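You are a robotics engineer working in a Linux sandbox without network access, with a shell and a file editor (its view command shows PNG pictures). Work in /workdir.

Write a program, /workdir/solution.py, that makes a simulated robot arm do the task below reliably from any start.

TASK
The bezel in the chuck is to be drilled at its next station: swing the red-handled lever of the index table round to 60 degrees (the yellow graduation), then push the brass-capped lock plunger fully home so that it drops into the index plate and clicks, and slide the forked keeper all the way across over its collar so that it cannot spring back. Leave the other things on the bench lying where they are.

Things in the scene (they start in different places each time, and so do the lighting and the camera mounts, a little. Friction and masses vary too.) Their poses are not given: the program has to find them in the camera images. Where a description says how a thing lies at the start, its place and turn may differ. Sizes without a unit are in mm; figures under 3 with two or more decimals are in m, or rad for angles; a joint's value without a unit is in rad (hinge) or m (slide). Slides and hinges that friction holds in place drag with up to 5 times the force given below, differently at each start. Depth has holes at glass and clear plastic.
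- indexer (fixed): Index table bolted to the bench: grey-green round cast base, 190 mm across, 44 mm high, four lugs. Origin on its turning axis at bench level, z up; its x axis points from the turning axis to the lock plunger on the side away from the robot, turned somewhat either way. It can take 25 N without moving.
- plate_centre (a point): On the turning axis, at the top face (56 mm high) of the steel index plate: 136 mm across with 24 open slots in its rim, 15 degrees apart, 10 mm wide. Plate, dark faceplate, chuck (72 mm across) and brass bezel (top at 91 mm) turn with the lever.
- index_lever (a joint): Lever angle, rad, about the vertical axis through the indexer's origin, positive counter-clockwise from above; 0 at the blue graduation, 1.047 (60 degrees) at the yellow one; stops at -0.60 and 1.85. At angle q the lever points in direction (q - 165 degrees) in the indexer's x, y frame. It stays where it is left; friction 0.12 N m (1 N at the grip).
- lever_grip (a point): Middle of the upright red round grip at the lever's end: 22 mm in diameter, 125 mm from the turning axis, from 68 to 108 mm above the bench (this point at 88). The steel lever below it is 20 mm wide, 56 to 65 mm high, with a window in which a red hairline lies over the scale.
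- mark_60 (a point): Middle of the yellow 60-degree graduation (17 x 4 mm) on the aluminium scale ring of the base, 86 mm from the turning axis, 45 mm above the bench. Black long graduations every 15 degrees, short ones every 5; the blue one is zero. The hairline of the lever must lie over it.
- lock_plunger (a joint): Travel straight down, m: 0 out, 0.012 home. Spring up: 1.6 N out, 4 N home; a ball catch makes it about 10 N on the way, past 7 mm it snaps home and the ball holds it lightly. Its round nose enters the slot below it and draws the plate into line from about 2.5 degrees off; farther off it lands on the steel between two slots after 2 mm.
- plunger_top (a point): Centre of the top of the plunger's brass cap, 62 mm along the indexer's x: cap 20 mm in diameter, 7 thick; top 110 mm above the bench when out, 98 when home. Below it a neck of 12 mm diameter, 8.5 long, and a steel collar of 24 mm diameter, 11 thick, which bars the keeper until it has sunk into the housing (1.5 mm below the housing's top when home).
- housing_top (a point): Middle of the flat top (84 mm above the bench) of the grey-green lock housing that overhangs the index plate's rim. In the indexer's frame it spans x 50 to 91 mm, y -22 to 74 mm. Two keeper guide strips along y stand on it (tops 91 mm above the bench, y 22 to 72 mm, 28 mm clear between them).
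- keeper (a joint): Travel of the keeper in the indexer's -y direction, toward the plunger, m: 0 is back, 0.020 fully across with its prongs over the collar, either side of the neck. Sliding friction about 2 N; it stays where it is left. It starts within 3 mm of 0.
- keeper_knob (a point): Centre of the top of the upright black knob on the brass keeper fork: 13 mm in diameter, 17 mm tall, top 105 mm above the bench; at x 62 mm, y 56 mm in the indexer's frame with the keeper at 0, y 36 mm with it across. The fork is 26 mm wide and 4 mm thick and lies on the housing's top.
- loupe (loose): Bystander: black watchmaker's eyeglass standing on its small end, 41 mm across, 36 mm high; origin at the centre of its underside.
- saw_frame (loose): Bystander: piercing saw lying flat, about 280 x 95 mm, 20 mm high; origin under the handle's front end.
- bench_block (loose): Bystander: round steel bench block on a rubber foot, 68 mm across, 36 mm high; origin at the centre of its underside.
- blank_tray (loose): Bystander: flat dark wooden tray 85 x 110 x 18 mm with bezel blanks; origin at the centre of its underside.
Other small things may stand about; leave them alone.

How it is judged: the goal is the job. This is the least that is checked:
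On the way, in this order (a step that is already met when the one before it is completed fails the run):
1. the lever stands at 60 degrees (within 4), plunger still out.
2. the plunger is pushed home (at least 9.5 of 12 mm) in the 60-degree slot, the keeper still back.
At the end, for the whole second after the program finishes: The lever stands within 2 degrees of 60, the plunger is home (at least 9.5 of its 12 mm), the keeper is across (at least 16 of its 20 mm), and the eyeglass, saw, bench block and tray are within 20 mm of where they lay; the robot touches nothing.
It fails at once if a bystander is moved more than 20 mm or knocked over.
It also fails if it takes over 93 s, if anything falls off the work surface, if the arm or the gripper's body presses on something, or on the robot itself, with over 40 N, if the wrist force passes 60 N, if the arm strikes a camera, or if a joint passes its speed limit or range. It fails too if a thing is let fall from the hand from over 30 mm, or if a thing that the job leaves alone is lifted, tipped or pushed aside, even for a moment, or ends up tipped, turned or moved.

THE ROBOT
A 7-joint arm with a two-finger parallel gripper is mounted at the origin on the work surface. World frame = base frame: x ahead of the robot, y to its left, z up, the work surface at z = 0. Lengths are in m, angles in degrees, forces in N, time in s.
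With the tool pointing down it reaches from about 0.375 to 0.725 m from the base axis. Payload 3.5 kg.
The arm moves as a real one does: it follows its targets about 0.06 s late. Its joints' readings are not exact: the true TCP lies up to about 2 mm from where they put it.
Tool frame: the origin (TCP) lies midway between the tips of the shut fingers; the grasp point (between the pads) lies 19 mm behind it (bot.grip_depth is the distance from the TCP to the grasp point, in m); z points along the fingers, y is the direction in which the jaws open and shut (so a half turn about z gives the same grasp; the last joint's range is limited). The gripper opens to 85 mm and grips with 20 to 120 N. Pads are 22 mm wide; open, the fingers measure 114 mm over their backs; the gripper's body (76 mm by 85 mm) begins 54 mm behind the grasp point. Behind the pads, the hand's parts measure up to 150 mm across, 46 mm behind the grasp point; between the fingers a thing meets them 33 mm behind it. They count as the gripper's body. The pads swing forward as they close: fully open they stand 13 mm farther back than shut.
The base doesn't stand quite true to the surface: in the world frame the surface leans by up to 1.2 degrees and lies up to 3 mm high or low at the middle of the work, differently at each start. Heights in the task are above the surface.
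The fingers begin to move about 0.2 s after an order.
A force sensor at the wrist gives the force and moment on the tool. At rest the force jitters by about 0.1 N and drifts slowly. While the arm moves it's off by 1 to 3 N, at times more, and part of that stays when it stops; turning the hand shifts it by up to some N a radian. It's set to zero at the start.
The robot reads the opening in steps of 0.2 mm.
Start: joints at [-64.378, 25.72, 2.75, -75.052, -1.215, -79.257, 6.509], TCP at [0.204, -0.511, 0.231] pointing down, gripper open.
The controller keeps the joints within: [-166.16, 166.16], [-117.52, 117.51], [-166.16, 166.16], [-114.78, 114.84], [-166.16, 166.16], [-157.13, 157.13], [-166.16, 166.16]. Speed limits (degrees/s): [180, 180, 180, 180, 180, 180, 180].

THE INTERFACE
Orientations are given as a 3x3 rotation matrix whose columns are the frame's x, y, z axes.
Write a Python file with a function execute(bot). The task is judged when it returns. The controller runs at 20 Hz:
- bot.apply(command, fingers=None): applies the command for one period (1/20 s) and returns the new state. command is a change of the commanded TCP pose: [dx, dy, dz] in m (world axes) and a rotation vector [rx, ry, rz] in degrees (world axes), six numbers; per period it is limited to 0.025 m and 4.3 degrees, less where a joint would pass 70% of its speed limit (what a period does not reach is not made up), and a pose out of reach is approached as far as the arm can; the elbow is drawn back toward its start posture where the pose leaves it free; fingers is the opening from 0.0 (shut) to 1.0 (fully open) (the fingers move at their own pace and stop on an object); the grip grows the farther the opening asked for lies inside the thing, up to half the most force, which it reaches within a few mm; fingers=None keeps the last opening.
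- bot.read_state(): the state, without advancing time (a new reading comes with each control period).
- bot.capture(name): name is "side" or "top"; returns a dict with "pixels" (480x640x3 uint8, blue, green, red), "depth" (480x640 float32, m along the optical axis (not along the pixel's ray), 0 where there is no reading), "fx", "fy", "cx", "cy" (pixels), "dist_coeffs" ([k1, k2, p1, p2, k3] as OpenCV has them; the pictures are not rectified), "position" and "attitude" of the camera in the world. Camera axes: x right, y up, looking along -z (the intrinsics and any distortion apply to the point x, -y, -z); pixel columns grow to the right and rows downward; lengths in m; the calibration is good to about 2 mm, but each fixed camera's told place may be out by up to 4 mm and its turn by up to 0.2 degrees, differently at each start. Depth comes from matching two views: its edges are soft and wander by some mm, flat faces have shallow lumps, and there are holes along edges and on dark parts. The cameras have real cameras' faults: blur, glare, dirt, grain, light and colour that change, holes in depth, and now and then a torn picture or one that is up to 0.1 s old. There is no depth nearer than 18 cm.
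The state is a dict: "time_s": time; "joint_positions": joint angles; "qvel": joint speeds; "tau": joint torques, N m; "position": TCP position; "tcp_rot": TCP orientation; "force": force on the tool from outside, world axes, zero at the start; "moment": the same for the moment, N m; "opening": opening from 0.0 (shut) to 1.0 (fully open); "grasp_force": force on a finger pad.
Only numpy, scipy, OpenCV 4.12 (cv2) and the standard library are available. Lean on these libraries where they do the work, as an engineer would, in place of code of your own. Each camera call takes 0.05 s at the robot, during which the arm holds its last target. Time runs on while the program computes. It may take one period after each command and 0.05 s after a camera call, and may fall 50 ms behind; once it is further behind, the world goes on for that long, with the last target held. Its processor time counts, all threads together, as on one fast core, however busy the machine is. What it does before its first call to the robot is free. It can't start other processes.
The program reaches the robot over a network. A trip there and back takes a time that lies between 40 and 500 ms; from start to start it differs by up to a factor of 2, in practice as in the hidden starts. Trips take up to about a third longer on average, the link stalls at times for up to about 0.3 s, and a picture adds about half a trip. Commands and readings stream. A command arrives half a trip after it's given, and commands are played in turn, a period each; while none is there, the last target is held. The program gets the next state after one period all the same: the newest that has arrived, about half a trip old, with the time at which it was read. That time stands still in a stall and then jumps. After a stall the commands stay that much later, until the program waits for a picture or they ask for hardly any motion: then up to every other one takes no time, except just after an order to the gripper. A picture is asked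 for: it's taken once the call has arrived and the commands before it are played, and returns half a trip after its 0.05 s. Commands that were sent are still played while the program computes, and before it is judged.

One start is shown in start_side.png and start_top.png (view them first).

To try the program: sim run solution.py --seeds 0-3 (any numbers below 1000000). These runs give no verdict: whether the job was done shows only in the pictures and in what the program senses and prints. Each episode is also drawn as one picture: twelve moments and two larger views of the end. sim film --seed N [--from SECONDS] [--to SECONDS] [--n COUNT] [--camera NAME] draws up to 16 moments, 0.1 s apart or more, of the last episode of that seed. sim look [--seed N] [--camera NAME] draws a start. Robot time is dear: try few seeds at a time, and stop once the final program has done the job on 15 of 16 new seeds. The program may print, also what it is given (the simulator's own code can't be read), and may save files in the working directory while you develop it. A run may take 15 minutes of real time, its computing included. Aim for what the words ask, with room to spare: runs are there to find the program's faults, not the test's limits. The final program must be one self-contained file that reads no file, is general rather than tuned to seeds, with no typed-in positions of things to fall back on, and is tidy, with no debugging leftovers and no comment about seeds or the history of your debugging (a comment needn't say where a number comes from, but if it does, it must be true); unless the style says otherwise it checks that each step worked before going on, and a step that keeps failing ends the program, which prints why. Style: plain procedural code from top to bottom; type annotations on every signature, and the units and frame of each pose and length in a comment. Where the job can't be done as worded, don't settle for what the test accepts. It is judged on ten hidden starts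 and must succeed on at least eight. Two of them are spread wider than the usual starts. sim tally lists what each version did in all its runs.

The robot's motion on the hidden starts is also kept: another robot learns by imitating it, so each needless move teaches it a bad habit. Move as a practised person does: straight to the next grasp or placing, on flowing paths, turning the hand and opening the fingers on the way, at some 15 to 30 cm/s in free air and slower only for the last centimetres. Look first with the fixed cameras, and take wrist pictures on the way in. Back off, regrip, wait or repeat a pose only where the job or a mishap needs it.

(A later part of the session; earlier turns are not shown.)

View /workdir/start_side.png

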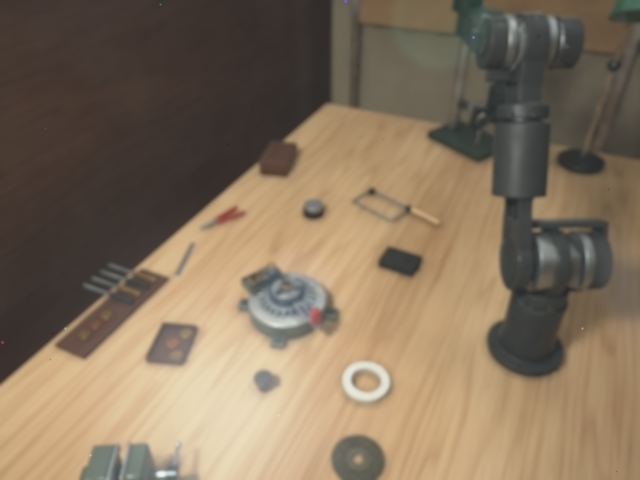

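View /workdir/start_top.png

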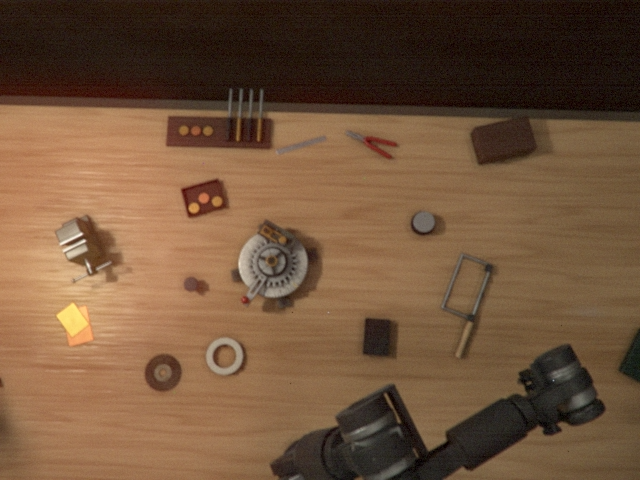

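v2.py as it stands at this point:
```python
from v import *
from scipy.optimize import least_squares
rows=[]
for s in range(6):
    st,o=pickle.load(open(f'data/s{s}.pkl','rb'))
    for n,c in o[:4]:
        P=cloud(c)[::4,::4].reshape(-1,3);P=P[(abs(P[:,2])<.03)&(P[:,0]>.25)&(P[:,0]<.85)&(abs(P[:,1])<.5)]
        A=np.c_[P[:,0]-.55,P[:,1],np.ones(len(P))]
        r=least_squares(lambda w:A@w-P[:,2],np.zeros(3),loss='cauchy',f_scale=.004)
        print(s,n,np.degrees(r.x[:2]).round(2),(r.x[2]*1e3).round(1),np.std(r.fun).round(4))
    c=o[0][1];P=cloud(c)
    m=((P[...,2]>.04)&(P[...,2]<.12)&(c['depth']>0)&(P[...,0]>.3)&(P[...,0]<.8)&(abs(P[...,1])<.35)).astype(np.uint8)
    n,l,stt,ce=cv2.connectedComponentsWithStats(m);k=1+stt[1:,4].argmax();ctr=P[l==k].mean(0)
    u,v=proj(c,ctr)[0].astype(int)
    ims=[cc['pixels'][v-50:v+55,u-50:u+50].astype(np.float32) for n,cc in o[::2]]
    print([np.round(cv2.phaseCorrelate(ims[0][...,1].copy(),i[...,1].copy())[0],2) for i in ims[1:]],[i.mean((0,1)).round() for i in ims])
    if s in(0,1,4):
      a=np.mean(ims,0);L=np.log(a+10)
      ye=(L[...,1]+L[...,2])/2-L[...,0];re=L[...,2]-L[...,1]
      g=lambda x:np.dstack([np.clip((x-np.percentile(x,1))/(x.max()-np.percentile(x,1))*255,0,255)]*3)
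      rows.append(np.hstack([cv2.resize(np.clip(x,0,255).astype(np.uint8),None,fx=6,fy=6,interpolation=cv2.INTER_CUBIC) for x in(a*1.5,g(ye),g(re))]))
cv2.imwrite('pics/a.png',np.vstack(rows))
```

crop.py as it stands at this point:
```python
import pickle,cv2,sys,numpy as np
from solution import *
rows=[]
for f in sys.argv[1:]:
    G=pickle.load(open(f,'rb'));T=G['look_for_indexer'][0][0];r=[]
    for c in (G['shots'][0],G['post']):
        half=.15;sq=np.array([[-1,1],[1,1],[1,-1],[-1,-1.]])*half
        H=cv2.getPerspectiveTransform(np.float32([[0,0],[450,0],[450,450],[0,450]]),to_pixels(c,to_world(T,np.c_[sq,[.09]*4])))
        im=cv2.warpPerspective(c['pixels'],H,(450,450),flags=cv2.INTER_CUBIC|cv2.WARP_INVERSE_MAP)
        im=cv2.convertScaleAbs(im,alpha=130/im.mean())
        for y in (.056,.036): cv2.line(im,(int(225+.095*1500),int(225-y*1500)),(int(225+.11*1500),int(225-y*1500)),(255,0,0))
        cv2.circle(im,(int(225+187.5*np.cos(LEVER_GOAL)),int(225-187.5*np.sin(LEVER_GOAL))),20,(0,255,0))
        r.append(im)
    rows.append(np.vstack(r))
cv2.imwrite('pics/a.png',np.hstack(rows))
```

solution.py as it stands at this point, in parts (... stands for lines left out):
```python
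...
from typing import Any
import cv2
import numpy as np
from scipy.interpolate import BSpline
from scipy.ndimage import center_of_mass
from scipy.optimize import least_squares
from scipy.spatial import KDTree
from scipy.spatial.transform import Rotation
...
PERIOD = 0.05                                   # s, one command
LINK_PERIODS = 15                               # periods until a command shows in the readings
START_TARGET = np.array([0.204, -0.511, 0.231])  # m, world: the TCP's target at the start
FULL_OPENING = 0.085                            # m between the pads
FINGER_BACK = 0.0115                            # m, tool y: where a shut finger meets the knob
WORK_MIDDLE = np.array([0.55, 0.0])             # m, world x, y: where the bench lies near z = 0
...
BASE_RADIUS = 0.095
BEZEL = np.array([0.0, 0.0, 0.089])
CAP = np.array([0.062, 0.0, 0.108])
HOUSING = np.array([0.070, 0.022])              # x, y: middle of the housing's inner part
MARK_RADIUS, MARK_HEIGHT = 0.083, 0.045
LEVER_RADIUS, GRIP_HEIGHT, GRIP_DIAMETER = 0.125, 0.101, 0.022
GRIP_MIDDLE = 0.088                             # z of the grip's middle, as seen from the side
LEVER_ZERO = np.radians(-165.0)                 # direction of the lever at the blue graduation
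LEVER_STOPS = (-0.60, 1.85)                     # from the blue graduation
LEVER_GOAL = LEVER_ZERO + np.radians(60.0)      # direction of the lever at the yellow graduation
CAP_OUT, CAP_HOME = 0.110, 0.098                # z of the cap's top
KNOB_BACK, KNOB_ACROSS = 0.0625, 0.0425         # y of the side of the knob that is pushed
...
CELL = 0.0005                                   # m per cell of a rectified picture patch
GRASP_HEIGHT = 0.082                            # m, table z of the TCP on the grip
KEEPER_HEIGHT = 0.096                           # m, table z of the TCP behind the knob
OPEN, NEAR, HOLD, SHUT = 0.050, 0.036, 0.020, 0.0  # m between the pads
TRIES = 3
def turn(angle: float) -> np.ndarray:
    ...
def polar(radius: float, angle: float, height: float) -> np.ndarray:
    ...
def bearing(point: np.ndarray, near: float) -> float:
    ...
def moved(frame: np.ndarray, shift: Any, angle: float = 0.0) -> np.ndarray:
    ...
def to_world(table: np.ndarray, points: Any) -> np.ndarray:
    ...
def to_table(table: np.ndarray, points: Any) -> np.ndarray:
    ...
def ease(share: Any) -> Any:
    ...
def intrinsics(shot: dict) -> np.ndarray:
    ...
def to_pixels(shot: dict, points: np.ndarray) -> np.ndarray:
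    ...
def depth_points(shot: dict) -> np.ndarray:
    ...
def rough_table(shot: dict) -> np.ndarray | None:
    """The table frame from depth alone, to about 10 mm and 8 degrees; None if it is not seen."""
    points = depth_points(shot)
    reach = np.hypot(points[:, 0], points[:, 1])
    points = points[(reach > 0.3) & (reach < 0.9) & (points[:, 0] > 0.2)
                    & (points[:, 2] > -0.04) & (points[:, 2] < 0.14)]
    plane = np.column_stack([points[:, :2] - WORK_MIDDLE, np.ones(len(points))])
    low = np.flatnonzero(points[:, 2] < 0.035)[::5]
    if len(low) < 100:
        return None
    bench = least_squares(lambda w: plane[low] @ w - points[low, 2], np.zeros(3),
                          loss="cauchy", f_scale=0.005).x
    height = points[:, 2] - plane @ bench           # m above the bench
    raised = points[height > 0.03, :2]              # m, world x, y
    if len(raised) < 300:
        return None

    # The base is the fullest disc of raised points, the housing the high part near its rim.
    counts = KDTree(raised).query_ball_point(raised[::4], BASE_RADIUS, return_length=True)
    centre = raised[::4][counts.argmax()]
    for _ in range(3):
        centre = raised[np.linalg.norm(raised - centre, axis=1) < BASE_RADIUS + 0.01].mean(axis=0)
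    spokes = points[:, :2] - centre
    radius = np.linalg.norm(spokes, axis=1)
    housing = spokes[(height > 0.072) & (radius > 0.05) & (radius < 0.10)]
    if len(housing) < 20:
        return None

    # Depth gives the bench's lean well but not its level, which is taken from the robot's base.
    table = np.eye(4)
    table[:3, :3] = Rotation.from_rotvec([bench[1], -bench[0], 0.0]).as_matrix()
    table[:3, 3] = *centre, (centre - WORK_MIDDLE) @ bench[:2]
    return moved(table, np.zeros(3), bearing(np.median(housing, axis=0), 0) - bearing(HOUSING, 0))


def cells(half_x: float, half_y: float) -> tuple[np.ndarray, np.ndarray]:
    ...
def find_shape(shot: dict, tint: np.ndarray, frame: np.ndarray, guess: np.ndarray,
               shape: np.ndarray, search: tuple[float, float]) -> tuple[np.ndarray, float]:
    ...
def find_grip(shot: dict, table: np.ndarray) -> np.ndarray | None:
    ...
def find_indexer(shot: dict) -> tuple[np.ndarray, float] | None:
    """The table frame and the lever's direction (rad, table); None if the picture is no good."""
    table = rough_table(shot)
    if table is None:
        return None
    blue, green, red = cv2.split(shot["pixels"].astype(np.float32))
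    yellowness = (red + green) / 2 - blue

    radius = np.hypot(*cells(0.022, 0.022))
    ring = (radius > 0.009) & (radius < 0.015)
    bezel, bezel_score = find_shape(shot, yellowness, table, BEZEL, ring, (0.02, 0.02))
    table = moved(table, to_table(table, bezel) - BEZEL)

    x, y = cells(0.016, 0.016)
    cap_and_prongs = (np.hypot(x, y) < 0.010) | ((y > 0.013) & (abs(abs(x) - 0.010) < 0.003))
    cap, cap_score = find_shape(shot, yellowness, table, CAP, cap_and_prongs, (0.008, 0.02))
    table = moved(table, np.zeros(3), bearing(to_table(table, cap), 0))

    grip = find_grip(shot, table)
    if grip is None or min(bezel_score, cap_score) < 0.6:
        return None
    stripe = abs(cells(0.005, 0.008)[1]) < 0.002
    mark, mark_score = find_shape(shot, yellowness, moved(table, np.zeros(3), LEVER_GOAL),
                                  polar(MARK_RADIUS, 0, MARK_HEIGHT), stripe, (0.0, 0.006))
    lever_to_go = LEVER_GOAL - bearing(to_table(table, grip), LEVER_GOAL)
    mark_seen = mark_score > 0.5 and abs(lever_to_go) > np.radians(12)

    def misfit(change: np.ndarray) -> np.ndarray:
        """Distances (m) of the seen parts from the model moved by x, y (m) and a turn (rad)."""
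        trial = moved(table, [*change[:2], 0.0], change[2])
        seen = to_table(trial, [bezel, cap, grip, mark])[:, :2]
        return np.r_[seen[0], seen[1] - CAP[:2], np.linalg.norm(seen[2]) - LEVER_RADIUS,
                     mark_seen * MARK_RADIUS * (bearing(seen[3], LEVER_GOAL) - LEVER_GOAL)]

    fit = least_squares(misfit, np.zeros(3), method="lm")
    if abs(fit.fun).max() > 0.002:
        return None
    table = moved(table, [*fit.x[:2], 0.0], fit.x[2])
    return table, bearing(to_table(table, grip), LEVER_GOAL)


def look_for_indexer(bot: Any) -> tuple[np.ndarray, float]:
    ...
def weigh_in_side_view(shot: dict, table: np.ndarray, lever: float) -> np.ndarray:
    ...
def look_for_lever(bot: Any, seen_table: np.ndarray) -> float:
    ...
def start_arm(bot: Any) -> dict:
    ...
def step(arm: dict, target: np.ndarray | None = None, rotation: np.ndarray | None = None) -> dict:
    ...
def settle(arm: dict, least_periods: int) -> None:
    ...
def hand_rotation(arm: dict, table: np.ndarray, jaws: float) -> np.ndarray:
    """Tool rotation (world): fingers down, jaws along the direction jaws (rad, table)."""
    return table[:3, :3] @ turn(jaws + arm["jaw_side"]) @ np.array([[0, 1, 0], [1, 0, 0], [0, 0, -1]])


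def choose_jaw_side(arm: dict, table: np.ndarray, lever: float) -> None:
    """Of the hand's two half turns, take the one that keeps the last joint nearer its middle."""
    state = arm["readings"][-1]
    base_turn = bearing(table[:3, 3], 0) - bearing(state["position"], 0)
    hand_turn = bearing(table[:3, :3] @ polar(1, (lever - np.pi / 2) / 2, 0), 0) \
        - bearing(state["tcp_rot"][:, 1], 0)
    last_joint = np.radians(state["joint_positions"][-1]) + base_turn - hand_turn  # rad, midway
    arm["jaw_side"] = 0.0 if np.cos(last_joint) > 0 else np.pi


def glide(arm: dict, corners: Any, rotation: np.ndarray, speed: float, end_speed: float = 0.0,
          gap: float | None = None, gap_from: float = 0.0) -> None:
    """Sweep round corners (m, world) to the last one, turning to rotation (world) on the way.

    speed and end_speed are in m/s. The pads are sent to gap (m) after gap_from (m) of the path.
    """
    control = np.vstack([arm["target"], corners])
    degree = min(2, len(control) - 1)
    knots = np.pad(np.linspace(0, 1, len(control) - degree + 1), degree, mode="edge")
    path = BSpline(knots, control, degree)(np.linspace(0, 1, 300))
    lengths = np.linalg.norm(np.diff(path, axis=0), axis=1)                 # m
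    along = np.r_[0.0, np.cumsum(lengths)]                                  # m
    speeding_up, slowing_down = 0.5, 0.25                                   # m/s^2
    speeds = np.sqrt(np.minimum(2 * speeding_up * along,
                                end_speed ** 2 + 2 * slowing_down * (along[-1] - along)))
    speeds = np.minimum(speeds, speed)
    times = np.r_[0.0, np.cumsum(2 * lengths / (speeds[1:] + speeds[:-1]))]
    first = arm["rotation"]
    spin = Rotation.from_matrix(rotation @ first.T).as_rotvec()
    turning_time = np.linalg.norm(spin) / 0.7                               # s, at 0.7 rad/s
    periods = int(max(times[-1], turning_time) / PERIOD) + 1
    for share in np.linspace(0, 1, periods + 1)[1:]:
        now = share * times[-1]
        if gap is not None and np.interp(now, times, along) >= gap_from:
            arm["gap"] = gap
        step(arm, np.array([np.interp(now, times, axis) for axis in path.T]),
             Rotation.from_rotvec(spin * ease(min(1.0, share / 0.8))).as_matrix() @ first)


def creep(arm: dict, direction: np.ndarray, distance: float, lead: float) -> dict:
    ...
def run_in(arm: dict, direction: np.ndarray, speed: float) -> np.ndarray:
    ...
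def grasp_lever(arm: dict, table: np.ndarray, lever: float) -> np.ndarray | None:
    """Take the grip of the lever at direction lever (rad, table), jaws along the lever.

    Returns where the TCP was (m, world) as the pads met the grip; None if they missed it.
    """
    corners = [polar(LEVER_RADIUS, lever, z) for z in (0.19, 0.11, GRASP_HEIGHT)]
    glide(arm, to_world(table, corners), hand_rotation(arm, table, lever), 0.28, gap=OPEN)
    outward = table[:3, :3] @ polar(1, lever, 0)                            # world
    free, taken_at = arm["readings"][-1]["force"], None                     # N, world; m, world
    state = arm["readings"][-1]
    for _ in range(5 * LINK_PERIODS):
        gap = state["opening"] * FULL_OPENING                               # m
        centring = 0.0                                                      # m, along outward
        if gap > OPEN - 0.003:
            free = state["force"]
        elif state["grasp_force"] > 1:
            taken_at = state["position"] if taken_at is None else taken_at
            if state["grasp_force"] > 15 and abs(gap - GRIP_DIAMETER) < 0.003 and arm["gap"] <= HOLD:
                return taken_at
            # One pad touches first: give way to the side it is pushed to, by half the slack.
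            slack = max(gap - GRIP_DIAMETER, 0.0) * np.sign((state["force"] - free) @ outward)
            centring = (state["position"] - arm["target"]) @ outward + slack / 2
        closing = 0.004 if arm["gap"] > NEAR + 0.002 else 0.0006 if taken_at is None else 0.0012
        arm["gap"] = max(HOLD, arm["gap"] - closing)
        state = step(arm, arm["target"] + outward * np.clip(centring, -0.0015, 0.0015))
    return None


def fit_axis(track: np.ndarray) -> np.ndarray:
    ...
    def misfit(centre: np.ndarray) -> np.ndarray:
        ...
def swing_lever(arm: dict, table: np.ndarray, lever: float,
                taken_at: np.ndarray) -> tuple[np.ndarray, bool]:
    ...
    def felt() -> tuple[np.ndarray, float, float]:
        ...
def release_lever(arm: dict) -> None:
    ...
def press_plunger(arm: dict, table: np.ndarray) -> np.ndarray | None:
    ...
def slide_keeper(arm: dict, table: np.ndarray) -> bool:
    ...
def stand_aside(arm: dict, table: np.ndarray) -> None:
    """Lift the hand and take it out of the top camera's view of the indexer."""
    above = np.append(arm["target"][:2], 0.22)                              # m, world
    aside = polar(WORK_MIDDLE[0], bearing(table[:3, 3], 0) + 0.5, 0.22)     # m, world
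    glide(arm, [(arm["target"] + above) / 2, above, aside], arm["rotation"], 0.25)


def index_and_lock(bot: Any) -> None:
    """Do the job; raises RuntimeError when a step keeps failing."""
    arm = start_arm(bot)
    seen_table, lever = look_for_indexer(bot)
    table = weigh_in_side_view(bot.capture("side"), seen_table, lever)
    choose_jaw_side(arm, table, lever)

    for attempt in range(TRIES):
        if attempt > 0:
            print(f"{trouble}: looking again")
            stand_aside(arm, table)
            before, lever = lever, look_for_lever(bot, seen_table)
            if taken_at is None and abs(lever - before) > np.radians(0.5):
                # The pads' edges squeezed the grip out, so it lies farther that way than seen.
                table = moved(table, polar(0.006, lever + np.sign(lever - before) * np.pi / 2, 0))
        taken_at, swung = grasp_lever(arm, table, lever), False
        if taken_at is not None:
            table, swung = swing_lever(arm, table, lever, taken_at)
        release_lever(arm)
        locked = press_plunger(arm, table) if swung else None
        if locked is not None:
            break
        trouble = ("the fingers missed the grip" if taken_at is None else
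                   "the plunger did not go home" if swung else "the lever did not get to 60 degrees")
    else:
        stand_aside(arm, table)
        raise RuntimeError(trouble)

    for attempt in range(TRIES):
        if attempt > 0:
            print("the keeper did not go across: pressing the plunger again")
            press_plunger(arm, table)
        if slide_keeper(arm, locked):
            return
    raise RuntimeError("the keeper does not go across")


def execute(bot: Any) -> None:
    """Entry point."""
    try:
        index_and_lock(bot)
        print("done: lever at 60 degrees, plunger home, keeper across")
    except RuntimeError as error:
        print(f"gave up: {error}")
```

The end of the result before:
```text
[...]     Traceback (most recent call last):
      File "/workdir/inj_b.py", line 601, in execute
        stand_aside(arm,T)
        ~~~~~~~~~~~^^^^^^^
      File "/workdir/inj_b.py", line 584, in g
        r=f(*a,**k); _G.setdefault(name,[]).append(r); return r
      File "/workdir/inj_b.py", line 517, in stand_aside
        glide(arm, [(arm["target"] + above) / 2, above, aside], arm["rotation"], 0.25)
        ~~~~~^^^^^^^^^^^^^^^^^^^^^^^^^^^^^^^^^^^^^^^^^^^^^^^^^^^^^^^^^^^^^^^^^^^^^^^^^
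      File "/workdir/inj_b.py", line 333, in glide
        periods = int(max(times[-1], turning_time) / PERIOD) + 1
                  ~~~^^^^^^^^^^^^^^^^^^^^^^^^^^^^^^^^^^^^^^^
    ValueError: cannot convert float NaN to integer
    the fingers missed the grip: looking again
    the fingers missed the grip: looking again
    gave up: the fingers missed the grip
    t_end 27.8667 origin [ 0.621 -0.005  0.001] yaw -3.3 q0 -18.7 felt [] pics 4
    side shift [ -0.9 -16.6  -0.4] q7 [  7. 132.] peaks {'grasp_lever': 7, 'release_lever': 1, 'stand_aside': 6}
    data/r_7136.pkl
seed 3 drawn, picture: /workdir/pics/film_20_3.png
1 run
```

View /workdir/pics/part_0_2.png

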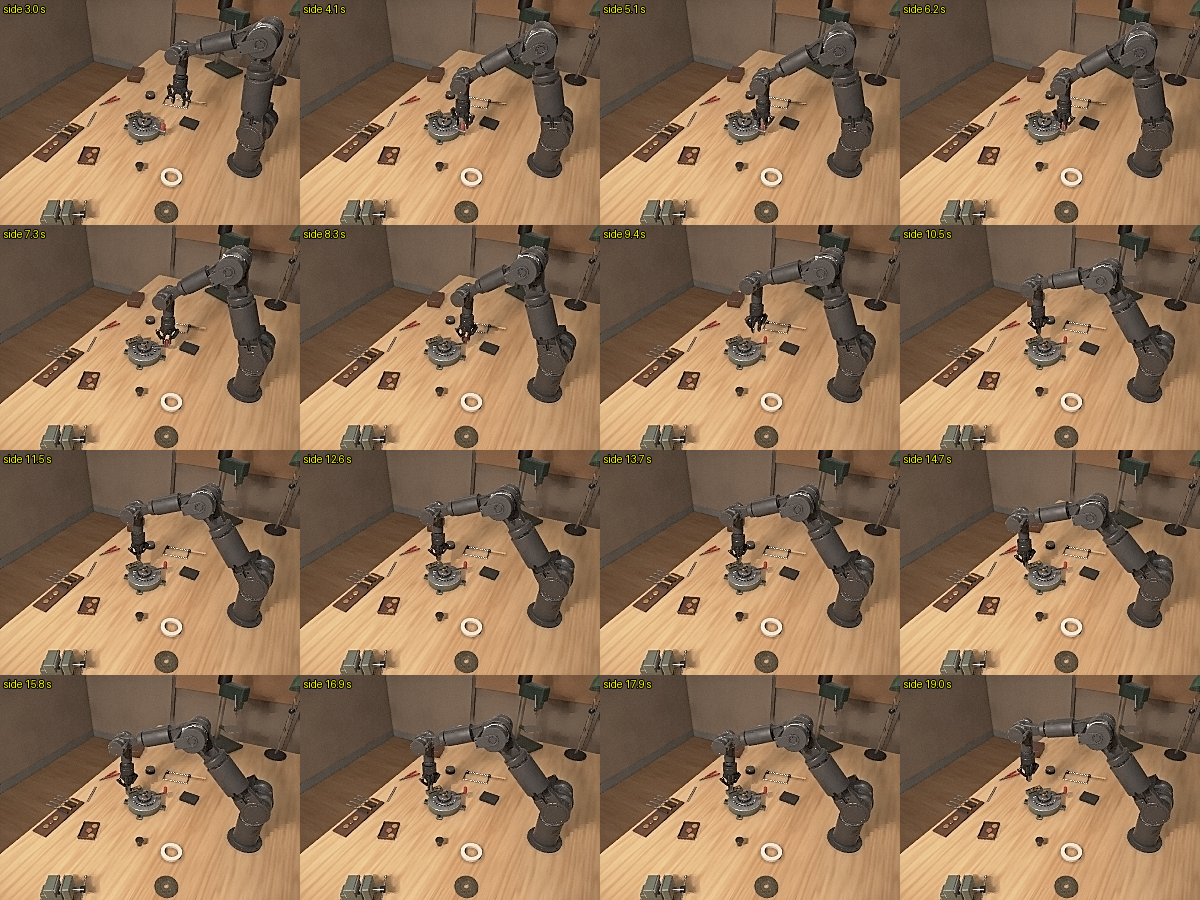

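```bash
cd /workdir; python3 - <<'E'
s=open('solution.py').read()
def rep(a,b):
    global s
    assert s.count(a)==1,a
    s=s.replace(a,b)
rep('''    bench = least_squares(lambda w: plane[low] @ w - points[low, 2], np.zeros(3),
                          loss="cauchy", f_scale=0.005).x
''','''
    def misfit(bench: np.ndarray) -> np.ndarray:
        """Heights (m) of the low points over a plane: slopes in world x and y, and level (m)."""
        return points[low, 2] - plane[low] @ bench

    bench = least_squares(misfit, np.zeros(3), loss="cauchy", f_scale=0.005).x
''')
rep("abs(fit.fun).max() > 0.002:","abs(fit.fun).max() > 0.0025:")
rep("speeds = np.minimum(speeds, speed)","speeds = np.clip(speeds, 1e-6, speed)")
a=s.index("def index_and_lock"); b=s.index("def execute")
s=s[:a]+'''def index_and_lock(arm: dict) -> np.ndarray:
    """Swing the lever to its goal and push the plunger home; returns the felt table frame."""
    bot = arm["bot"]
    seen_table, lever = look_for_indexer(bot)
    table = weigh_in_side_view(bot.capture("side"), seen_table, lever)
    choose_jaw_side(arm, table, lever)

    for attempt in range(TRIES):
        if attempt > 0:
            lever = look_for_lever(bot, seen_table)
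        taken_at = grasp_lever(arm, table, lever)
        if taken_at is None:
            release_lever(arm)
            trouble = "the fingers missed the grip"
            sideways = 0.009 * (-2) ** attempt      # m along the arc: one side, then the other
            table = moved(table, polar(sideways, lever + np.pi / 2, 0.0))
        else:
            table, swung = swing_lever(arm, table, lever, taken_at)
            release_lever(arm)
            locked = press_plunger(arm, table) if swung else None
            if locked is not None:
                return locked
            trouble = "the plunger did not go home" if swung else "the lever fell short of its goal"
        print(f"try {attempt + 1}: {trouble}")
        stand_aside(arm, table)
    raise RuntimeError(trouble)


def secure_plunger(arm: dict, table: np.ndarray) -> None:
    """Slide the keeper across; should the collar bar it, press the plunger again first."""
    for attempt in range(TRIES):
        if attempt > 0:
            press_plunger(arm, table)
        if slide_keeper(arm, table):
            return
        print(f"try {attempt + 1}: the keeper did not go across")
    raise RuntimeError("the keeper does not go across")


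'''+s[b:]
rep('''    """Entry point."""
    try:
        index_and_lock(bot)
''','''    """Do the job, or print why it was given up."""
    arm = start_arm(bot)
    try:
        table = index_and_lock(arm)
        secure_plunger(arm, table)
''')
rep('''    free, taken_at = arm["readings"][-1]["force"], None                     # N, world; m, world
    state = arm["readings"][-1]
''','''    state = arm["readings"][-1]
    free, taken_at = state["force"], None                                   # N, world; m, world
''')
rep('''        closing = 0.004 if''','''        # m per period: quick in free air, slow while feeling for the grip.
        closing = 0.004 if''')
open('solution.py','w').write(s)
E
mk(){ (cat solution.py; echo PRESHOT=False; echo "$2"; cat harness.txt) > $1; }
mk inj_b.py '
_w=weigh_in_side_view
def weigh_in_side_view(s,t,l): return moved(_w(s,t,l),polar(.018,l+np.pi/2,0))
'
python3 - <<'E'
import solution as S,pickle,numpy as np
f=S.find_shape;sc=[]
def g(*a):
    r=f(*a);sc.append(round(r[1],2));return r
S.find_shape=g
ls=S.least_squares
def l2(*a,**k):
    r=ls(*a,**k)
    if len(r.fun)==6: sc.append(('res',round(abs(r.fun).max()*1e3,1)))
    return r
S.least_squares=l2
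for s in range(6):
    st,sh=pickle.load(open(f'data/s{s}.pkl','rb'));sc.clear();S.find_indexer(sh[0][1]);print(sc)
E
awk 'length>100{print FILENAME": "FNR": "length}' solution.py; sim run inj_b.py --seeds 3; sed -n '/^# -* the job/,$p' solution.py
```

```text
[0.93, 0.96, 0.9, 0.92, ('res', np.float64(0.6))]
[0.93, 0.96, 0.95, 0.89, ('res', np.float64(1.1))]
[0.9, 0.97, 0.93, 0.93, ('res', np.float64(0.9))]
[0.95, 0.96, 0.96, 0.94, ('res', np.float64(0.3))]
[0.93, 0.95, 0.96, 0.91, ('res', np.float64(0.3))]
[0.92, 0.97, 0.95, 0.93, ('res', np.float64(0.6))]
solution.py: 304: 102
solution.py: 389: 101
seed 3: ran (40.55 s)
  peaks (forces smoothed over 0.04 s; joint_speed as a share of its limit): {'wrist_N': 20.4, 'joint_speed': 0.31}
  printed:
    try 1: the fingers missed the grip
    try 2: the fingers missed the grip
    lever swung to 59.8 degrees
    plunger went down 9.9 mm from where it was felt, ending at 0 N
    keeper pushed to +0.4 mm of its end, at 8 N
    done: lever at 60 degrees, plunger home, keeper across
    t_end 36.5917 origin [ 0.621 -0.005  0.001] yaw -3.3 q0 -18.7 felt [array([0.1, 1.6, 0.2])] pics 4
    side shift [ -0.9 -16.6  -0.4] q7 [  7. 132.] peaks {'grasp_lever': 7, 'release_lever': 10, 'stand_aside': 5, 'swing_lever': 21, 'press_plunger': 12, 'slide_keeper': 11}
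    post 59.64
    data/r_7136.pkl
seed 3 drawn, picture: /workdir/pics/film_21_3.png
1 run
# ---------------------------------------------------------------- the job

def grasp_lever(arm: dict, table: np.ndarray, lever: float) -> np.ndarray | None:
    """Take the grip of the lever at direction lever (rad, table), jaws along the lever.

    Returns where the TCP was (m, world) as the pads met the grip; None if they missed it.
    """
    corners = [polar(LEVER_RADIUS, lever, z) for z in (0.19, 0.11, GRASP_HEIGHT)]
    glide(arm, to_world(table, corners), hand_rotation(arm, table, lever), 0.28, gap=OPEN)
    outward = table[:3, :3] @ polar(1, lever, 0)                            # world
    state = arm["readings"][-1]
    free, taken_at = state["force"], None                                   # N, world; m, world
    for _ in range(5 * LINK_PERIODS):
        gap = state["opening"] * FULL_OPENING                               # m
        centring = 0.0                                                      # m, along outward
        if gap > OPEN - 0.003:
            free = state["force"]
        elif state["grasp_force"] > 1:
            taken_at = state["position"] if taken_at is None else taken_at
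            if state["grasp_force"] > 15 and abs(gap - GRIP_DIAMETER) < 0.003 and arm["gap"] <= HOLD:
                return taken_at
            # One pad touches first: give way to the side it is pushed to, by half the slack.
            slack = max(gap - GRIP_DIAMETER, 0.0) * np.sign((state["force"] - free) @ outward)
            centring = (state["position"] - arm["target"]) @ outward + slack / 2
        # m per period: quick in free air, slow while feeling for the grip.
        closing = 0.004 if arm["gap"] > NEAR + 0.002 else 0.0006 if taken_at is None else 0.0012
        arm["gap"] = max(HOLD, arm["gap"] - closing)
        state = step(arm, arm["target"] + outward * np.clip(centring, -0.0015, 0.0015))
    return None


def fit_axis(track: np.ndarray) -> np.ndarray:
    """The turning axis (m, table) from a track of the held grip (m, table).

    What a short track leaves open stays where the table frame has it.
    """
    def misfit(centre: np.ndarray) -> np.ndarray:
        """Distances (m) of the track from the lever's circle about centre (m, table x, y)."""
        off_circle = np.linalg.norm(track[:, :2] - centre, axis=1) - LEVER_RADIUS
        return np.r_[off_circle / np.sqrt(len(track)), 0.05 * centre]

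    return np.append(least_squares(misfit, np.zeros(2), method="lm").x, 0.0)


def swing_lever(arm: dict, table: np.ndarray, lever: float,
                taken_at: np.ndarray) -> tuple[np.ndarray, bool]:
    """Swing the held lever from direction lever (rad, table), taken at taken_at (m, world).

    Returns the table frame moved onto the felt axis, and whether the lever got to its goal.
    """
    since = len(arm["readings"]) - 1

    def felt() -> tuple[np.ndarray, float, float]:
        """The axis (m, table) and the hand's goal and present directions about it (rad, table)."""
        track = to_table(table, [s["position"] for s in arm["readings"][since:]])
        axis = fit_axis(track)
        goal = bearing(to_table(table, taken_at) - axis, lever) + LEVER_GOAL - lever
        return axis, goal, bearing(track[-1] - axis, LEVER_GOAL)

    # The arc steered by (m and rad, table) starts at the present target and drifts to the felt one.
    centre = to_table(table, arm["target"]) - polar(LEVER_RADIUS, lever, GRASP_HEIGHT)
    end = LEVER_GOAL
    periods = int((0.9 + 1.1 * abs(LEVER_GOAL - lever)) / PERIOD)
    for share in ease(np.linspace(0, 1, periods + 1)[1:]):
        axis, goal, _ = felt()
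        centre, end = centre + 0.25 * (axis - centre), end + 0.25 * (goal - end)
        target = centre + polar(LEVER_RADIUS, lever + share * (end - lever), GRASP_HEIGHT)
        step(arm, to_world(table, target),
             hand_rotation(arm, table, lever + share * (LEVER_GOAL - lever)))
    settle(arm, LINK_PERIODS // 2)

    # The lever's drag can leave the springy arm a little short.
    axis, goal, now = felt()
    for _ in range(TRIES):
        if abs(goal - now) < np.radians(0.8):
            break
        nudge = table[:3, :3] @ polar(LEVER_RADIUS * (goal - now), now + np.pi / 2, 0.0)
        glide(arm, [arm["target"] + nudge], arm["rotation"], 0.02)
        settle(arm, LINK_PERIODS)
        axis, goal, now = felt()
    held = arm["readings"][-1]["grasp_force"] > 10
    print(f"lever swung to {60 + np.degrees(now - goal):.1f} degrees")
    return moved(table, axis), held and abs(goal - now) < np.radians(1.5)


def release_lever(arm: dict) -> None:
    """Open the pads and give them the time they need to come off the grip."""
    arm["gap"] = OPEN
    for _ in range(6):
        step(arm)


def press_plunger(arm: dict, table: np.ndarray) -> np.ndarray | None:
    """Push the plunger home with the shut fingertips.

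    Returns the table frame moved to the felt height; None if the plunger does not go home.
    """
    down, speed = -table[:3, 2], 0.008                                      # world; m/s
    x, y, z = to_table(table, arm["target"])                                # m, table
    corners = [[x, y, max(z, 0.100) + 0.002], [x, y, 0.14], [CAP[0], 0.0, 0.14],
               [CAP[0], 0.0, CAP_OUT + 0.010]]
    glide(arm, to_world(table, corners), hand_rotation(arm, table, -np.pi / 2), 0.22, speed,
          gap=SHUT, gap_from=0.125 - z)
    free = run_in(arm, down, speed)

    # The cap is first felt up to 2 mm into its stroke; the push ends a stroke below that.
    floor, touched, sunk = CAP_HOME - 0.010, None, 0.0                      # m, table z
    for _ in range(round(6.0 / PERIOD)):
        room = to_table(table, arm["target"])[2] - floor                    # m
        state = creep(arm, down, np.clip(room, 0.0, speed * PERIOD), 0.006)
        height, force = to_table(table, state["position"])[2], (free - state["force"]) @ down
        if touched is None and force > 3.0:
            touched, floor = height, height - (CAP_OUT - CAP_HOME)
        sunk = 0.0 if touched is None else touched - height
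        if sunk > 0.0098 or force > 22.0:
            break
    print(f"plunger went down {1000 * sunk:.1f} mm from where it was felt, ending at {force:.0f} N")
    return moved(table, [0.0, 0.0, height - CAP_HOME]) if sunk > 0.007 else None


def slide_keeper(arm: dict, table: np.ndarray) -> bool:
    """Push the keeper's knob from behind up to its stop, then lift clear. True if it got across."""
    across, speed = -table[:3, 1], 0.015                                    # world; m/s
    behind, end = KNOB_BACK + FINGER_BACK, KNOB_ACROSS + FINGER_BACK  # m, table y of TCP
    x, y, _ = to_table(table, arm["target"])                                # m, table
    corners = [[x, y, 0.126], [CAP[0], behind + 0.014, 0.126],
               [CAP[0], behind + 0.014, KEEPER_HEIGHT], [CAP[0], behind + 0.008, KEEPER_HEIGHT]]
    glide(arm, to_world(table, corners), arm["rotation"], 0.18, speed)
    free = run_in(arm, across, speed)

    # At the stop the force climbs while the hand stands still.
    places, forces, stopped = [], [], False                                 # m, table y; N
    for _ in range(round(8.0 / PERIOD)):
        near_end = to_table(table, arm["target"])[1] < end
        state = creep(arm, across, (0.006 if near_end else speed) * PERIOD, 0.012)
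        places.append(to_table(table, state["position"])[1])
        forces.append((free - state["force"]) @ across)
        climb = forces[-1] - min(f for p, f in zip(places, forces) if p < places[-1] + 0.0004)
        stopped = places[-1] < end + 0.004 and climb > 2.5
        if stopped or forces[-1] > 18.0:
            break
    print(f"keeper pushed to {1000 * (places[-1] - end):+.1f} mm of its end, at {forces[-1]:.0f} N")

    corners = [[CAP[0], places[-1] + 0.008, z] for z in (KEEPER_HEIGHT, 0.110, 0.160)]
    glide(arm, to_world(table, corners), arm["rotation"], 0.2)
    return stopped


def stand_aside(arm: dict, table: np.ndarray) -> None:
    """Lift the hand and take it out of the top camera's view of the indexer."""
    above = np.append(arm["target"][:2], 0.22)                              # m, world
    aside = polar(WORK_MIDDLE[0], bearing(table[:3, 3], 0) + 0.5, 0.22)     # m, world
    glide(arm, [(arm["target"] + above) / 2, above, aside], arm["rotation"], 0.25)


def index_and_lock(arm: dict) -> np.ndarray:
    """Swing the lever to its goal and push the plunger home; returns the felt table frame."""
    bot = arm["bot"]
    seen_table, lever = look_for_indexer(bot)
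    table = weigh_in_side_view(bot.capture("side"), seen_table, lever)
    choose_jaw_side(arm, table, lever)

    for attempt in range(TRIES):
        if attempt > 0:
            lever = look_for_lever(bot, seen_table)
        taken_at = grasp_lever(arm, table, lever)
        if taken_at is None:
            release_lever(arm)
            trouble = "the fingers missed the grip"
            sideways = 0.009 * (-2) ** attempt      # m along the arc: one side, then the other
            table = moved(table, polar(sideways, lever + np.pi / 2, 0.0))
        else:
            table, swung = swing_lever(arm, table, lever, taken_at)
            release_lever(arm)
            locked = press_plunger(arm, table) if swung else None
            if locked is not None:
                return locked
            trouble = "the plunger did not go home" if swung else "the lever fell short of its goal"
        print(f"try {attempt + 1}: {trouble}")
        stand_aside(arm, table)
    raise RuntimeError(trouble)


def secure_plunger(arm: dict, table: np.ndarray) -> None:
    """Slide the keeper across; should the collar bar it, press the plunger again first."""
    for attempt in range(TRIES):
        if attempt > 0:
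            press_plunger(arm, table)
        if slide_keeper(arm, table):
            return
        print(f"try {attempt + 1}: the keeper did not go across")
    raise RuntimeError("the keeper does not go across")


def execute(bot: Any) -> None:
    """Do the job, or print why it was given up."""
    arm = start_arm(bot)
    try:
        table = index_and_lock(arm)
        secure_plunger(arm, table)
        print("done: lever at 60 degrees, plunger home, keeper across")
    except RuntimeError as error:
        print(f"gave up: {error}")
```

```bash
cd /workdir; python3 - <<'E'
s=open('solution.py').read()
def rep(a,b):
    global s
    assert s.count(a)==1,a
    s=s.replace(a,b)
rep('''            if state["grasp_force"] > 15 and abs(gap - GRIP_DIAMETER) < 0.003 and arm["gap"] <= HOLD:
''','''            firm = state["grasp_force"] > 15 and arm["gap"] <= HOLD
            if firm and abs(gap - GRIP_DIAMETER) < 0.003:
''')
rep('''    return table[:3, :3] @ turn(jaws + arm["jaw_side"]) @ np.array([[0, 1, 0], [1, 0, 0], [0, 0, -1]])''','''    jaws_along_x = np.array([[0, 1, 0], [1, 0, 0], [0, 0, -1]])
    return table[:3, :3] @ turn(jaws + arm["jaw_side"]) @ jaws_along_x''')
rep('''    return moved(table, [0.0, 0.0, height - CAP_HOME]) if sunk > 0.007 else None''','''    home = sunk > 0.007 and height < CAP_HOME + 0.009
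    return moved(table, [0.0, 0.0, height - CAP_HOME]) if home else None''')
rep("if stopped or forces[-1] > 18.0:","if stopped or forces[-1] > 18.0 or places[-1] < end - 0.006:")
rep("KNOB_ACROSS + FINGER_BACK  # m, table y of TCP","KNOB_ACROSS + FINGER_BACK        # m, table y of TCP")
rep('keeper pushed to {1000 * (places[-1] - end):+.1f} mm of its end,','keeper ended {1000 * (places[-1] - end):+.1f} mm from nominal,')
rep("the lever fell short of its goal","the lever is not at its goal")
open('solution.py','w').write(s)
E
awk 'length>100{print FNR": "length}' solution.py; sim run solution.py --seeds 100-107
```

```text
seed 100: ran (20.07 s)
  peaks (forces smoothed over 0.04 s; joint_speed as a share of its limit): {'wrist_N': 15.32, 'joint_speed': 0.34}
  printed:
    lever swung to 59.5 degrees
    plunger went down 10.1 mm from where it was felt, ending at 0 N
    keeper ended +0.1 mm from nominal, at 10 N
    done: lever at 60 degrees, plunger home, keeper across
seed 101: ran (21.3 s, 0.12 s of it while the program computed)
  peaks (forces smoothed over 0.04 s; joint_speed as a share of its limit): {'wrist_N': 12.39, 'joint_speed': 0.28}
  printed:
    lever swung to 60.4 degrees
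    plunger went down 10.0 mm from where it was felt, ending at 0 N
    keeper ended +0.2 mm from nominal, at 5 N
    done: lever at 60 degrees, plunger home, keeper across
seed 102: ran (20.78 s, 0.07 s of it while the program computed)
  peaks (forces smoothed over 0.04 s; joint_speed as a share of its limit): {'wrist_N': 11.72, 'joint_speed': 0.17}
  printed:
    lever swung to 60.6 degrees
    plunger went down 9.9 mm from where it was felt, ending at -0 N
    keeper ended -0.2 mm from nominal, at 8 N
    done: lever at 60 degrees, plunger home, keeper across
seed 103: ran (19.82 s, 0.07 s of it while the program computed)
  peaks (forces smoothed over 0.04 s; joint_speed as a share of its limit): {'wrist_N': 12.63, 'joint_speed': 0.22}
  printed:
    lever swung to 60.6 degrees
    plunger went down 9.8 mm from where it was felt, ending at -0 N
    keeper ended +0.1 mm from nominal, at 8 N
    done: lever at 60 degrees, plunger home, keeper across
seed 104: ran (20.48 s)
  peaks (forces smoothed over 0.04 s; joint_speed as a share of its limit): {'wrist_N': 14.95, 'joint_speed': 0.32}
  printed:
    lever swung to 59.6 degrees
    plunger went down 9.8 mm from where it was felt, ending at -0 N
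    keeper ended +0.0 mm from nominal, at 9 N
    done: lever at 60 degrees, plunger home, keeper across
seed 105: ran (20.74 s, 0.07 s of it while the program computed)
  peaks (forces smoothed over 0.04 s; joint_speed as a share of its limit): {'wrist_N': 16.58, 'joint_speed': 0.29}
  printed:
    lever swung to 60.5 degrees
    plunger went down 9.9 mm from where it was felt, ending at 0 N
    keeper ended +0.2 mm from nominal, at 10 N
    done: lever at 60 degrees, plunger home, keeper across
seed 106: ran (20.52 s, 0.12 s of it while the program computed)
  peaks (forces smoothed over 0.04 s; joint_speed as a share of its limit): {'wrist_N': 12.67, 'joint_speed': 0.15}
  printed:
    lever swung to 60.1 degrees
    plunger went down 10.1 mm from where it was felt, ending at 0 N
    keeper ended +0.0 mm from nominal, at 7 N
    done: lever at 60 degrees, plunger home, keeper across
seed 107: ran (21.54 s, 0.1 s of it while the program computed)
  peaks (forces smoothed over 0.04 s; joint_speed as a share of its limit): {'wrist_N': 14.69, 'joint_speed': 0.22}
  printed:
    lever swung to 60.1 degrees
    plunger went down 10.2 mm from where it was felt, ending at 0 N
    keeper ended +0.0 mm from nominal, at 10 N
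    done: lever at 60 degrees, plunger home, keeper across
seed 100 drawn, picture: /workdir/pics/film_29_100.png
seed 101 drawn, picture: /workdir/pics/film_29_101.png
seed 102 drawn, picture: /workdir/pics/film_29_102.png
seed 103 drawn, picture: /workdir/pics/film_29_103.png
seed 104 drawn, picture: /workdir/pics/film_29_104.png
seed 105 drawn, picture: /workdir/pics/film_29_105.png
seed 106 drawn, picture: /workdir/pics/film_29_106.png
seed 107 drawn, picture: /workdir/pics/film_29_107.png
8 run
```

```bash
cd /workdir; sim run solution.py --seeds 108-115 | grep -v drawn; python3 - <<'E'
import cv2,glob,numpy as np
t=[]
for s in range(100,116):
    im=cv2.imread(glob.glob(f'pics/film_*_{s}.png')[0])
    c=cv2.resize(im[675+130:675+330,600+150:600+390],None,fx=2,fy=2,interpolation=cv2.INTER_CUBIC)
    cv2.putText(c,str(s),(5,20),0,.7,(0,255,255),2);t.append(c)
cv2.imwrite('pics/a.png',np.vstack([np.hstack(t[i:i+4]) for i in range(0,16,4)]))
E
sim tally
```

View /workdir/pics/a.png

```text
seed 108: ran (22.1 s, 0.07 s of it while the program computed)
  peaks (forces smoothed over 0.04 s; joint_speed as a share of its limit): {'wrist_N': 16.67, 'joint_speed': 0.3}
  printed:
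    lever swung to 60.3 degrees
    plunger went down 10.1 mm from where it was felt, ending at 1 N
    keeper ended +0.2 mm from nominal, at 12 N
    done: lever at 60 degrees, plunger home, keeper across
seed 109: ran (20.77 s)
  peaks (forces smoothed over 0.04 s; joint_speed as a share of its limit): {'wrist_N': 12.92, 'joint_speed': 0.31}
  printed:
    lever swung to 59.6 degrees
    plunger went down 10.0 mm from where it was felt, ending at 0 N
    keeper ended +0.1 mm from nominal, at 8 N
    done: lever at 60 degrees, plunger home, keeper across
seed 110: ran (20.76 s)
  peaks (forces smoothed over 0.04 s; joint_speed as a share of its limit): {'wrist_N': 13.04, 'joint_speed': 0.38}
  printed:
    lever swung to 60.0 degrees
    plunger went down 10.1 mm from where it was felt, ending at -0 N
    keeper ended -0.0 mm from nominal, at 8 N
    done: lever at 60 degrees, plunger home, keeper across
seed 111: ran (18.92 s)
  peaks (forces smoothed over 0.04 s; joint_speed as a share of its limit): {'wrist_N': 13.75, 'joint_speed': 0.24}
  printed:
    lever swung to 60.2 degrees
    plunger went down 9.8 mm from where it was felt, ending at 0 N
    keeper ended +0.3 mm from nominal, at 10 N
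    done: lever at 60 degrees, plunger home, keeper across
seed 112: ran (22.69 s, 0.05 s of it while the program computed)
  peaks (forces smoothed over 0.04 s; joint_speed as a share of its limit): {'wrist_N': 20.36, 'joint_speed': 0.38}
  printed:
    lever swung to 59.7 degrees
    plunger went down 10.0 mm from where it was felt, ending at 0 N
    keeper ended +0.1 mm from nominal, at 8 N
    done: lever at 60 degrees, plunger home, keeper across
seed 113: ran (21.77 s, 0.14 s of it while the program computed)
  peaks (forces smoothed over 0.04 s; joint_speed as a share of its limit): {'wrist_N': 19.52, 'joint_speed': 0.18}
  printed:
    lever swung to 59.9 degrees
    plunger went down 9.9 mm from where it was felt, ending at -0 N
    keeper ended -0.0 mm from nominal, at 10 N
    done: lever at 60 degrees, plunger home, keeper across
seed 114: ran (20.62 s, 0.1 s of it while the program computed)
  peaks (forces smoothed over 0.04 s; joint_speed as a share of its limit): {'wrist_N': 13.13, 'joint_speed': 0.27}
  printed:
    lever swung to 59.7 degrees
    plunger went down 9.9 mm from where it was felt, ending at 1 N
    keeper ended -0.1 mm from nominal, at 10 N
    done: lever at 60 degrees, plunger home, keeper across
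seed 115: ran (20.51 s, 0.1 s of it while the program computed)
  peaks (forces smoothed over 0.04 s; joint_speed as a share of its limit): {'wrist_N': 15.69, 'joint_speed': 0.26}
  printed:
    lever swung to 60.2 degrees
    plunger went down 9.9 mm from where it was felt, ending at 1 N
    keeper ended -0.3 mm from nominal, at 11 N
    done: lever at 60 degrees, plunger home, keeper across
8 run
version 1, grab.py: 6 runs, on seeds 0-5; peak wrist force 0 N, highest fall 0 mm, largest shift of a thing to be left alone 0 mm
version 2, exp1.py: 1 runs, on seeds 0; peak wrist force 32 N, highest fall 0 mm, largest shift of a thing to be left alone 0 mm
version 3, dbg.py: 3 runs, on seeds 0-2; peak wrist force 38 N, highest fall 0 mm, largest shift of a thing to be left alone 0 mm
version 4, dbg.py: 5 runs, on seeds 1-5; peak wrist force 20 N, highest fall 0 mm, largest shift of a thing to be left alone 0 mm
version 5, inj_a.py: 1 runs, on seeds 3; peak wrist force 2 N, highest fall 0 mm, largest shift of a thing to be left alone 0 mm
version 6, inj_b.py: 1 runs, on seeds 3; peak wrist force 12 N, highest fall 0 mm, largest shift of a thing to be left alone 0 mm
version 7, inj_c.py: 1 runs, on seeds 3; peak wrist force 21 N, highest fall 0 mm, largest shift of a thing to be left alone 0 mm
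version 8, inj_a.py: 1 runs, on seeds 3; peak wrist force 31 N, highest fall 0 mm, largest shift of a thing to be left alone 0 mm
version 9, inj_b.py: 1 runs, on seeds 3; peak wrist force 4 N, highest fall 0 mm, largest shift of a thing to be left alone 0 mm
version 10, inj_b.py: 1 runs, on seeds 3; peak wrist force 20 N, highest fall 0 mm, largest shift of a thing to be left alone 0 mm
version 11, solution.py as it stands: 16 runs, on seeds 100-115; peak wrist force 20 N, highest fall 0 mm, largest shift of a thing to be left alone 0 mm
```

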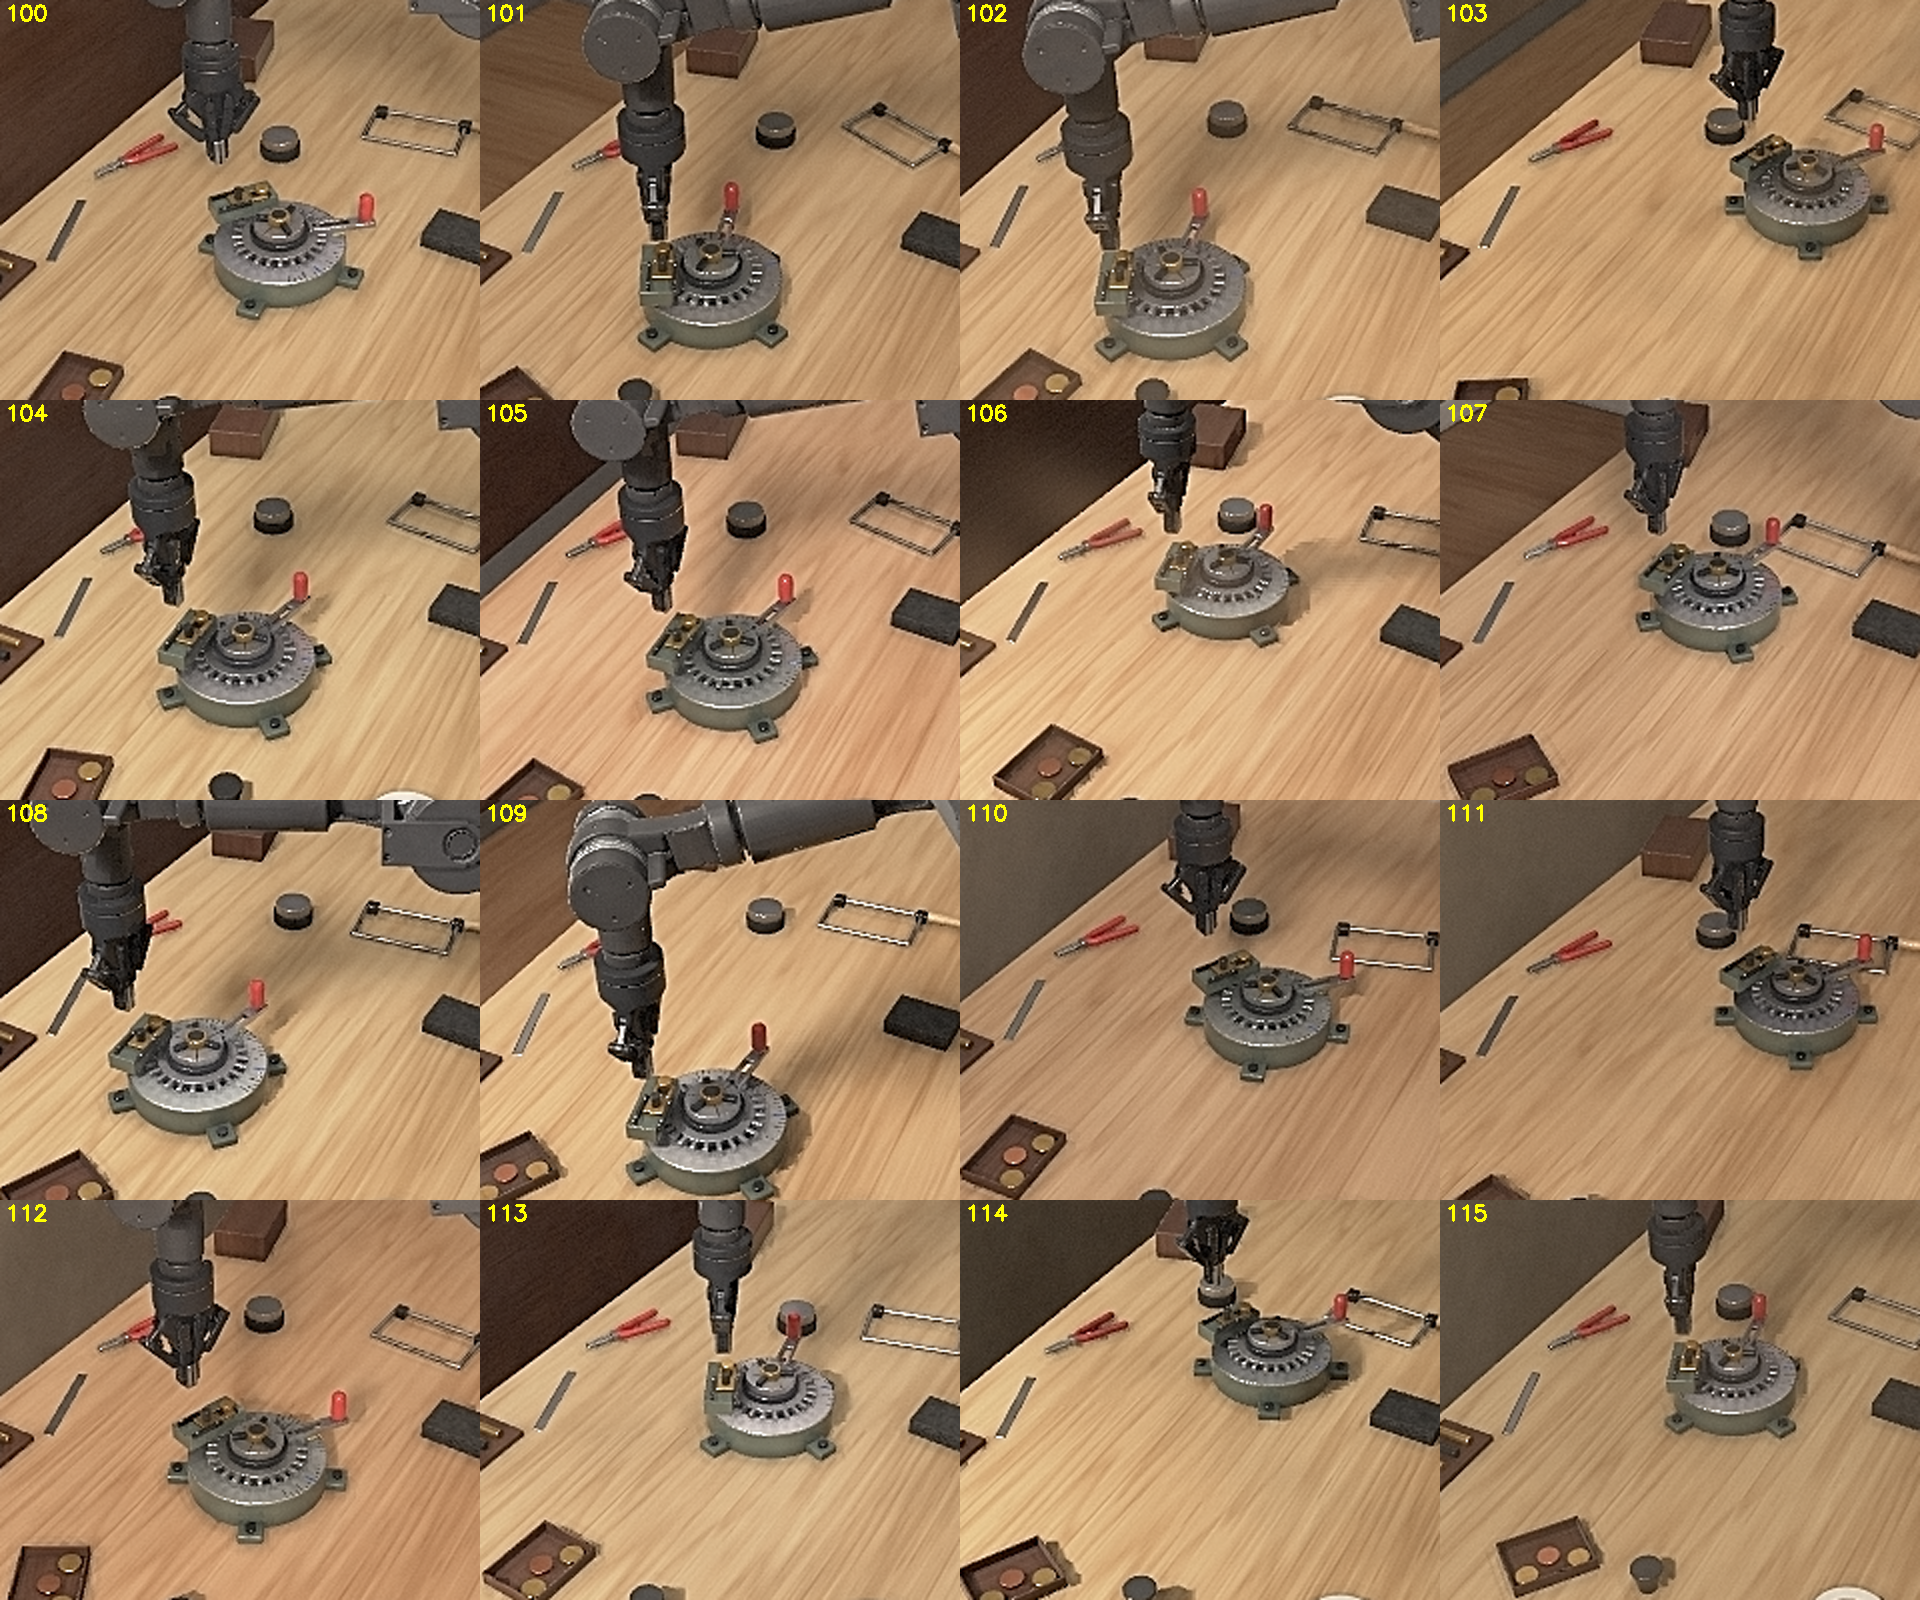

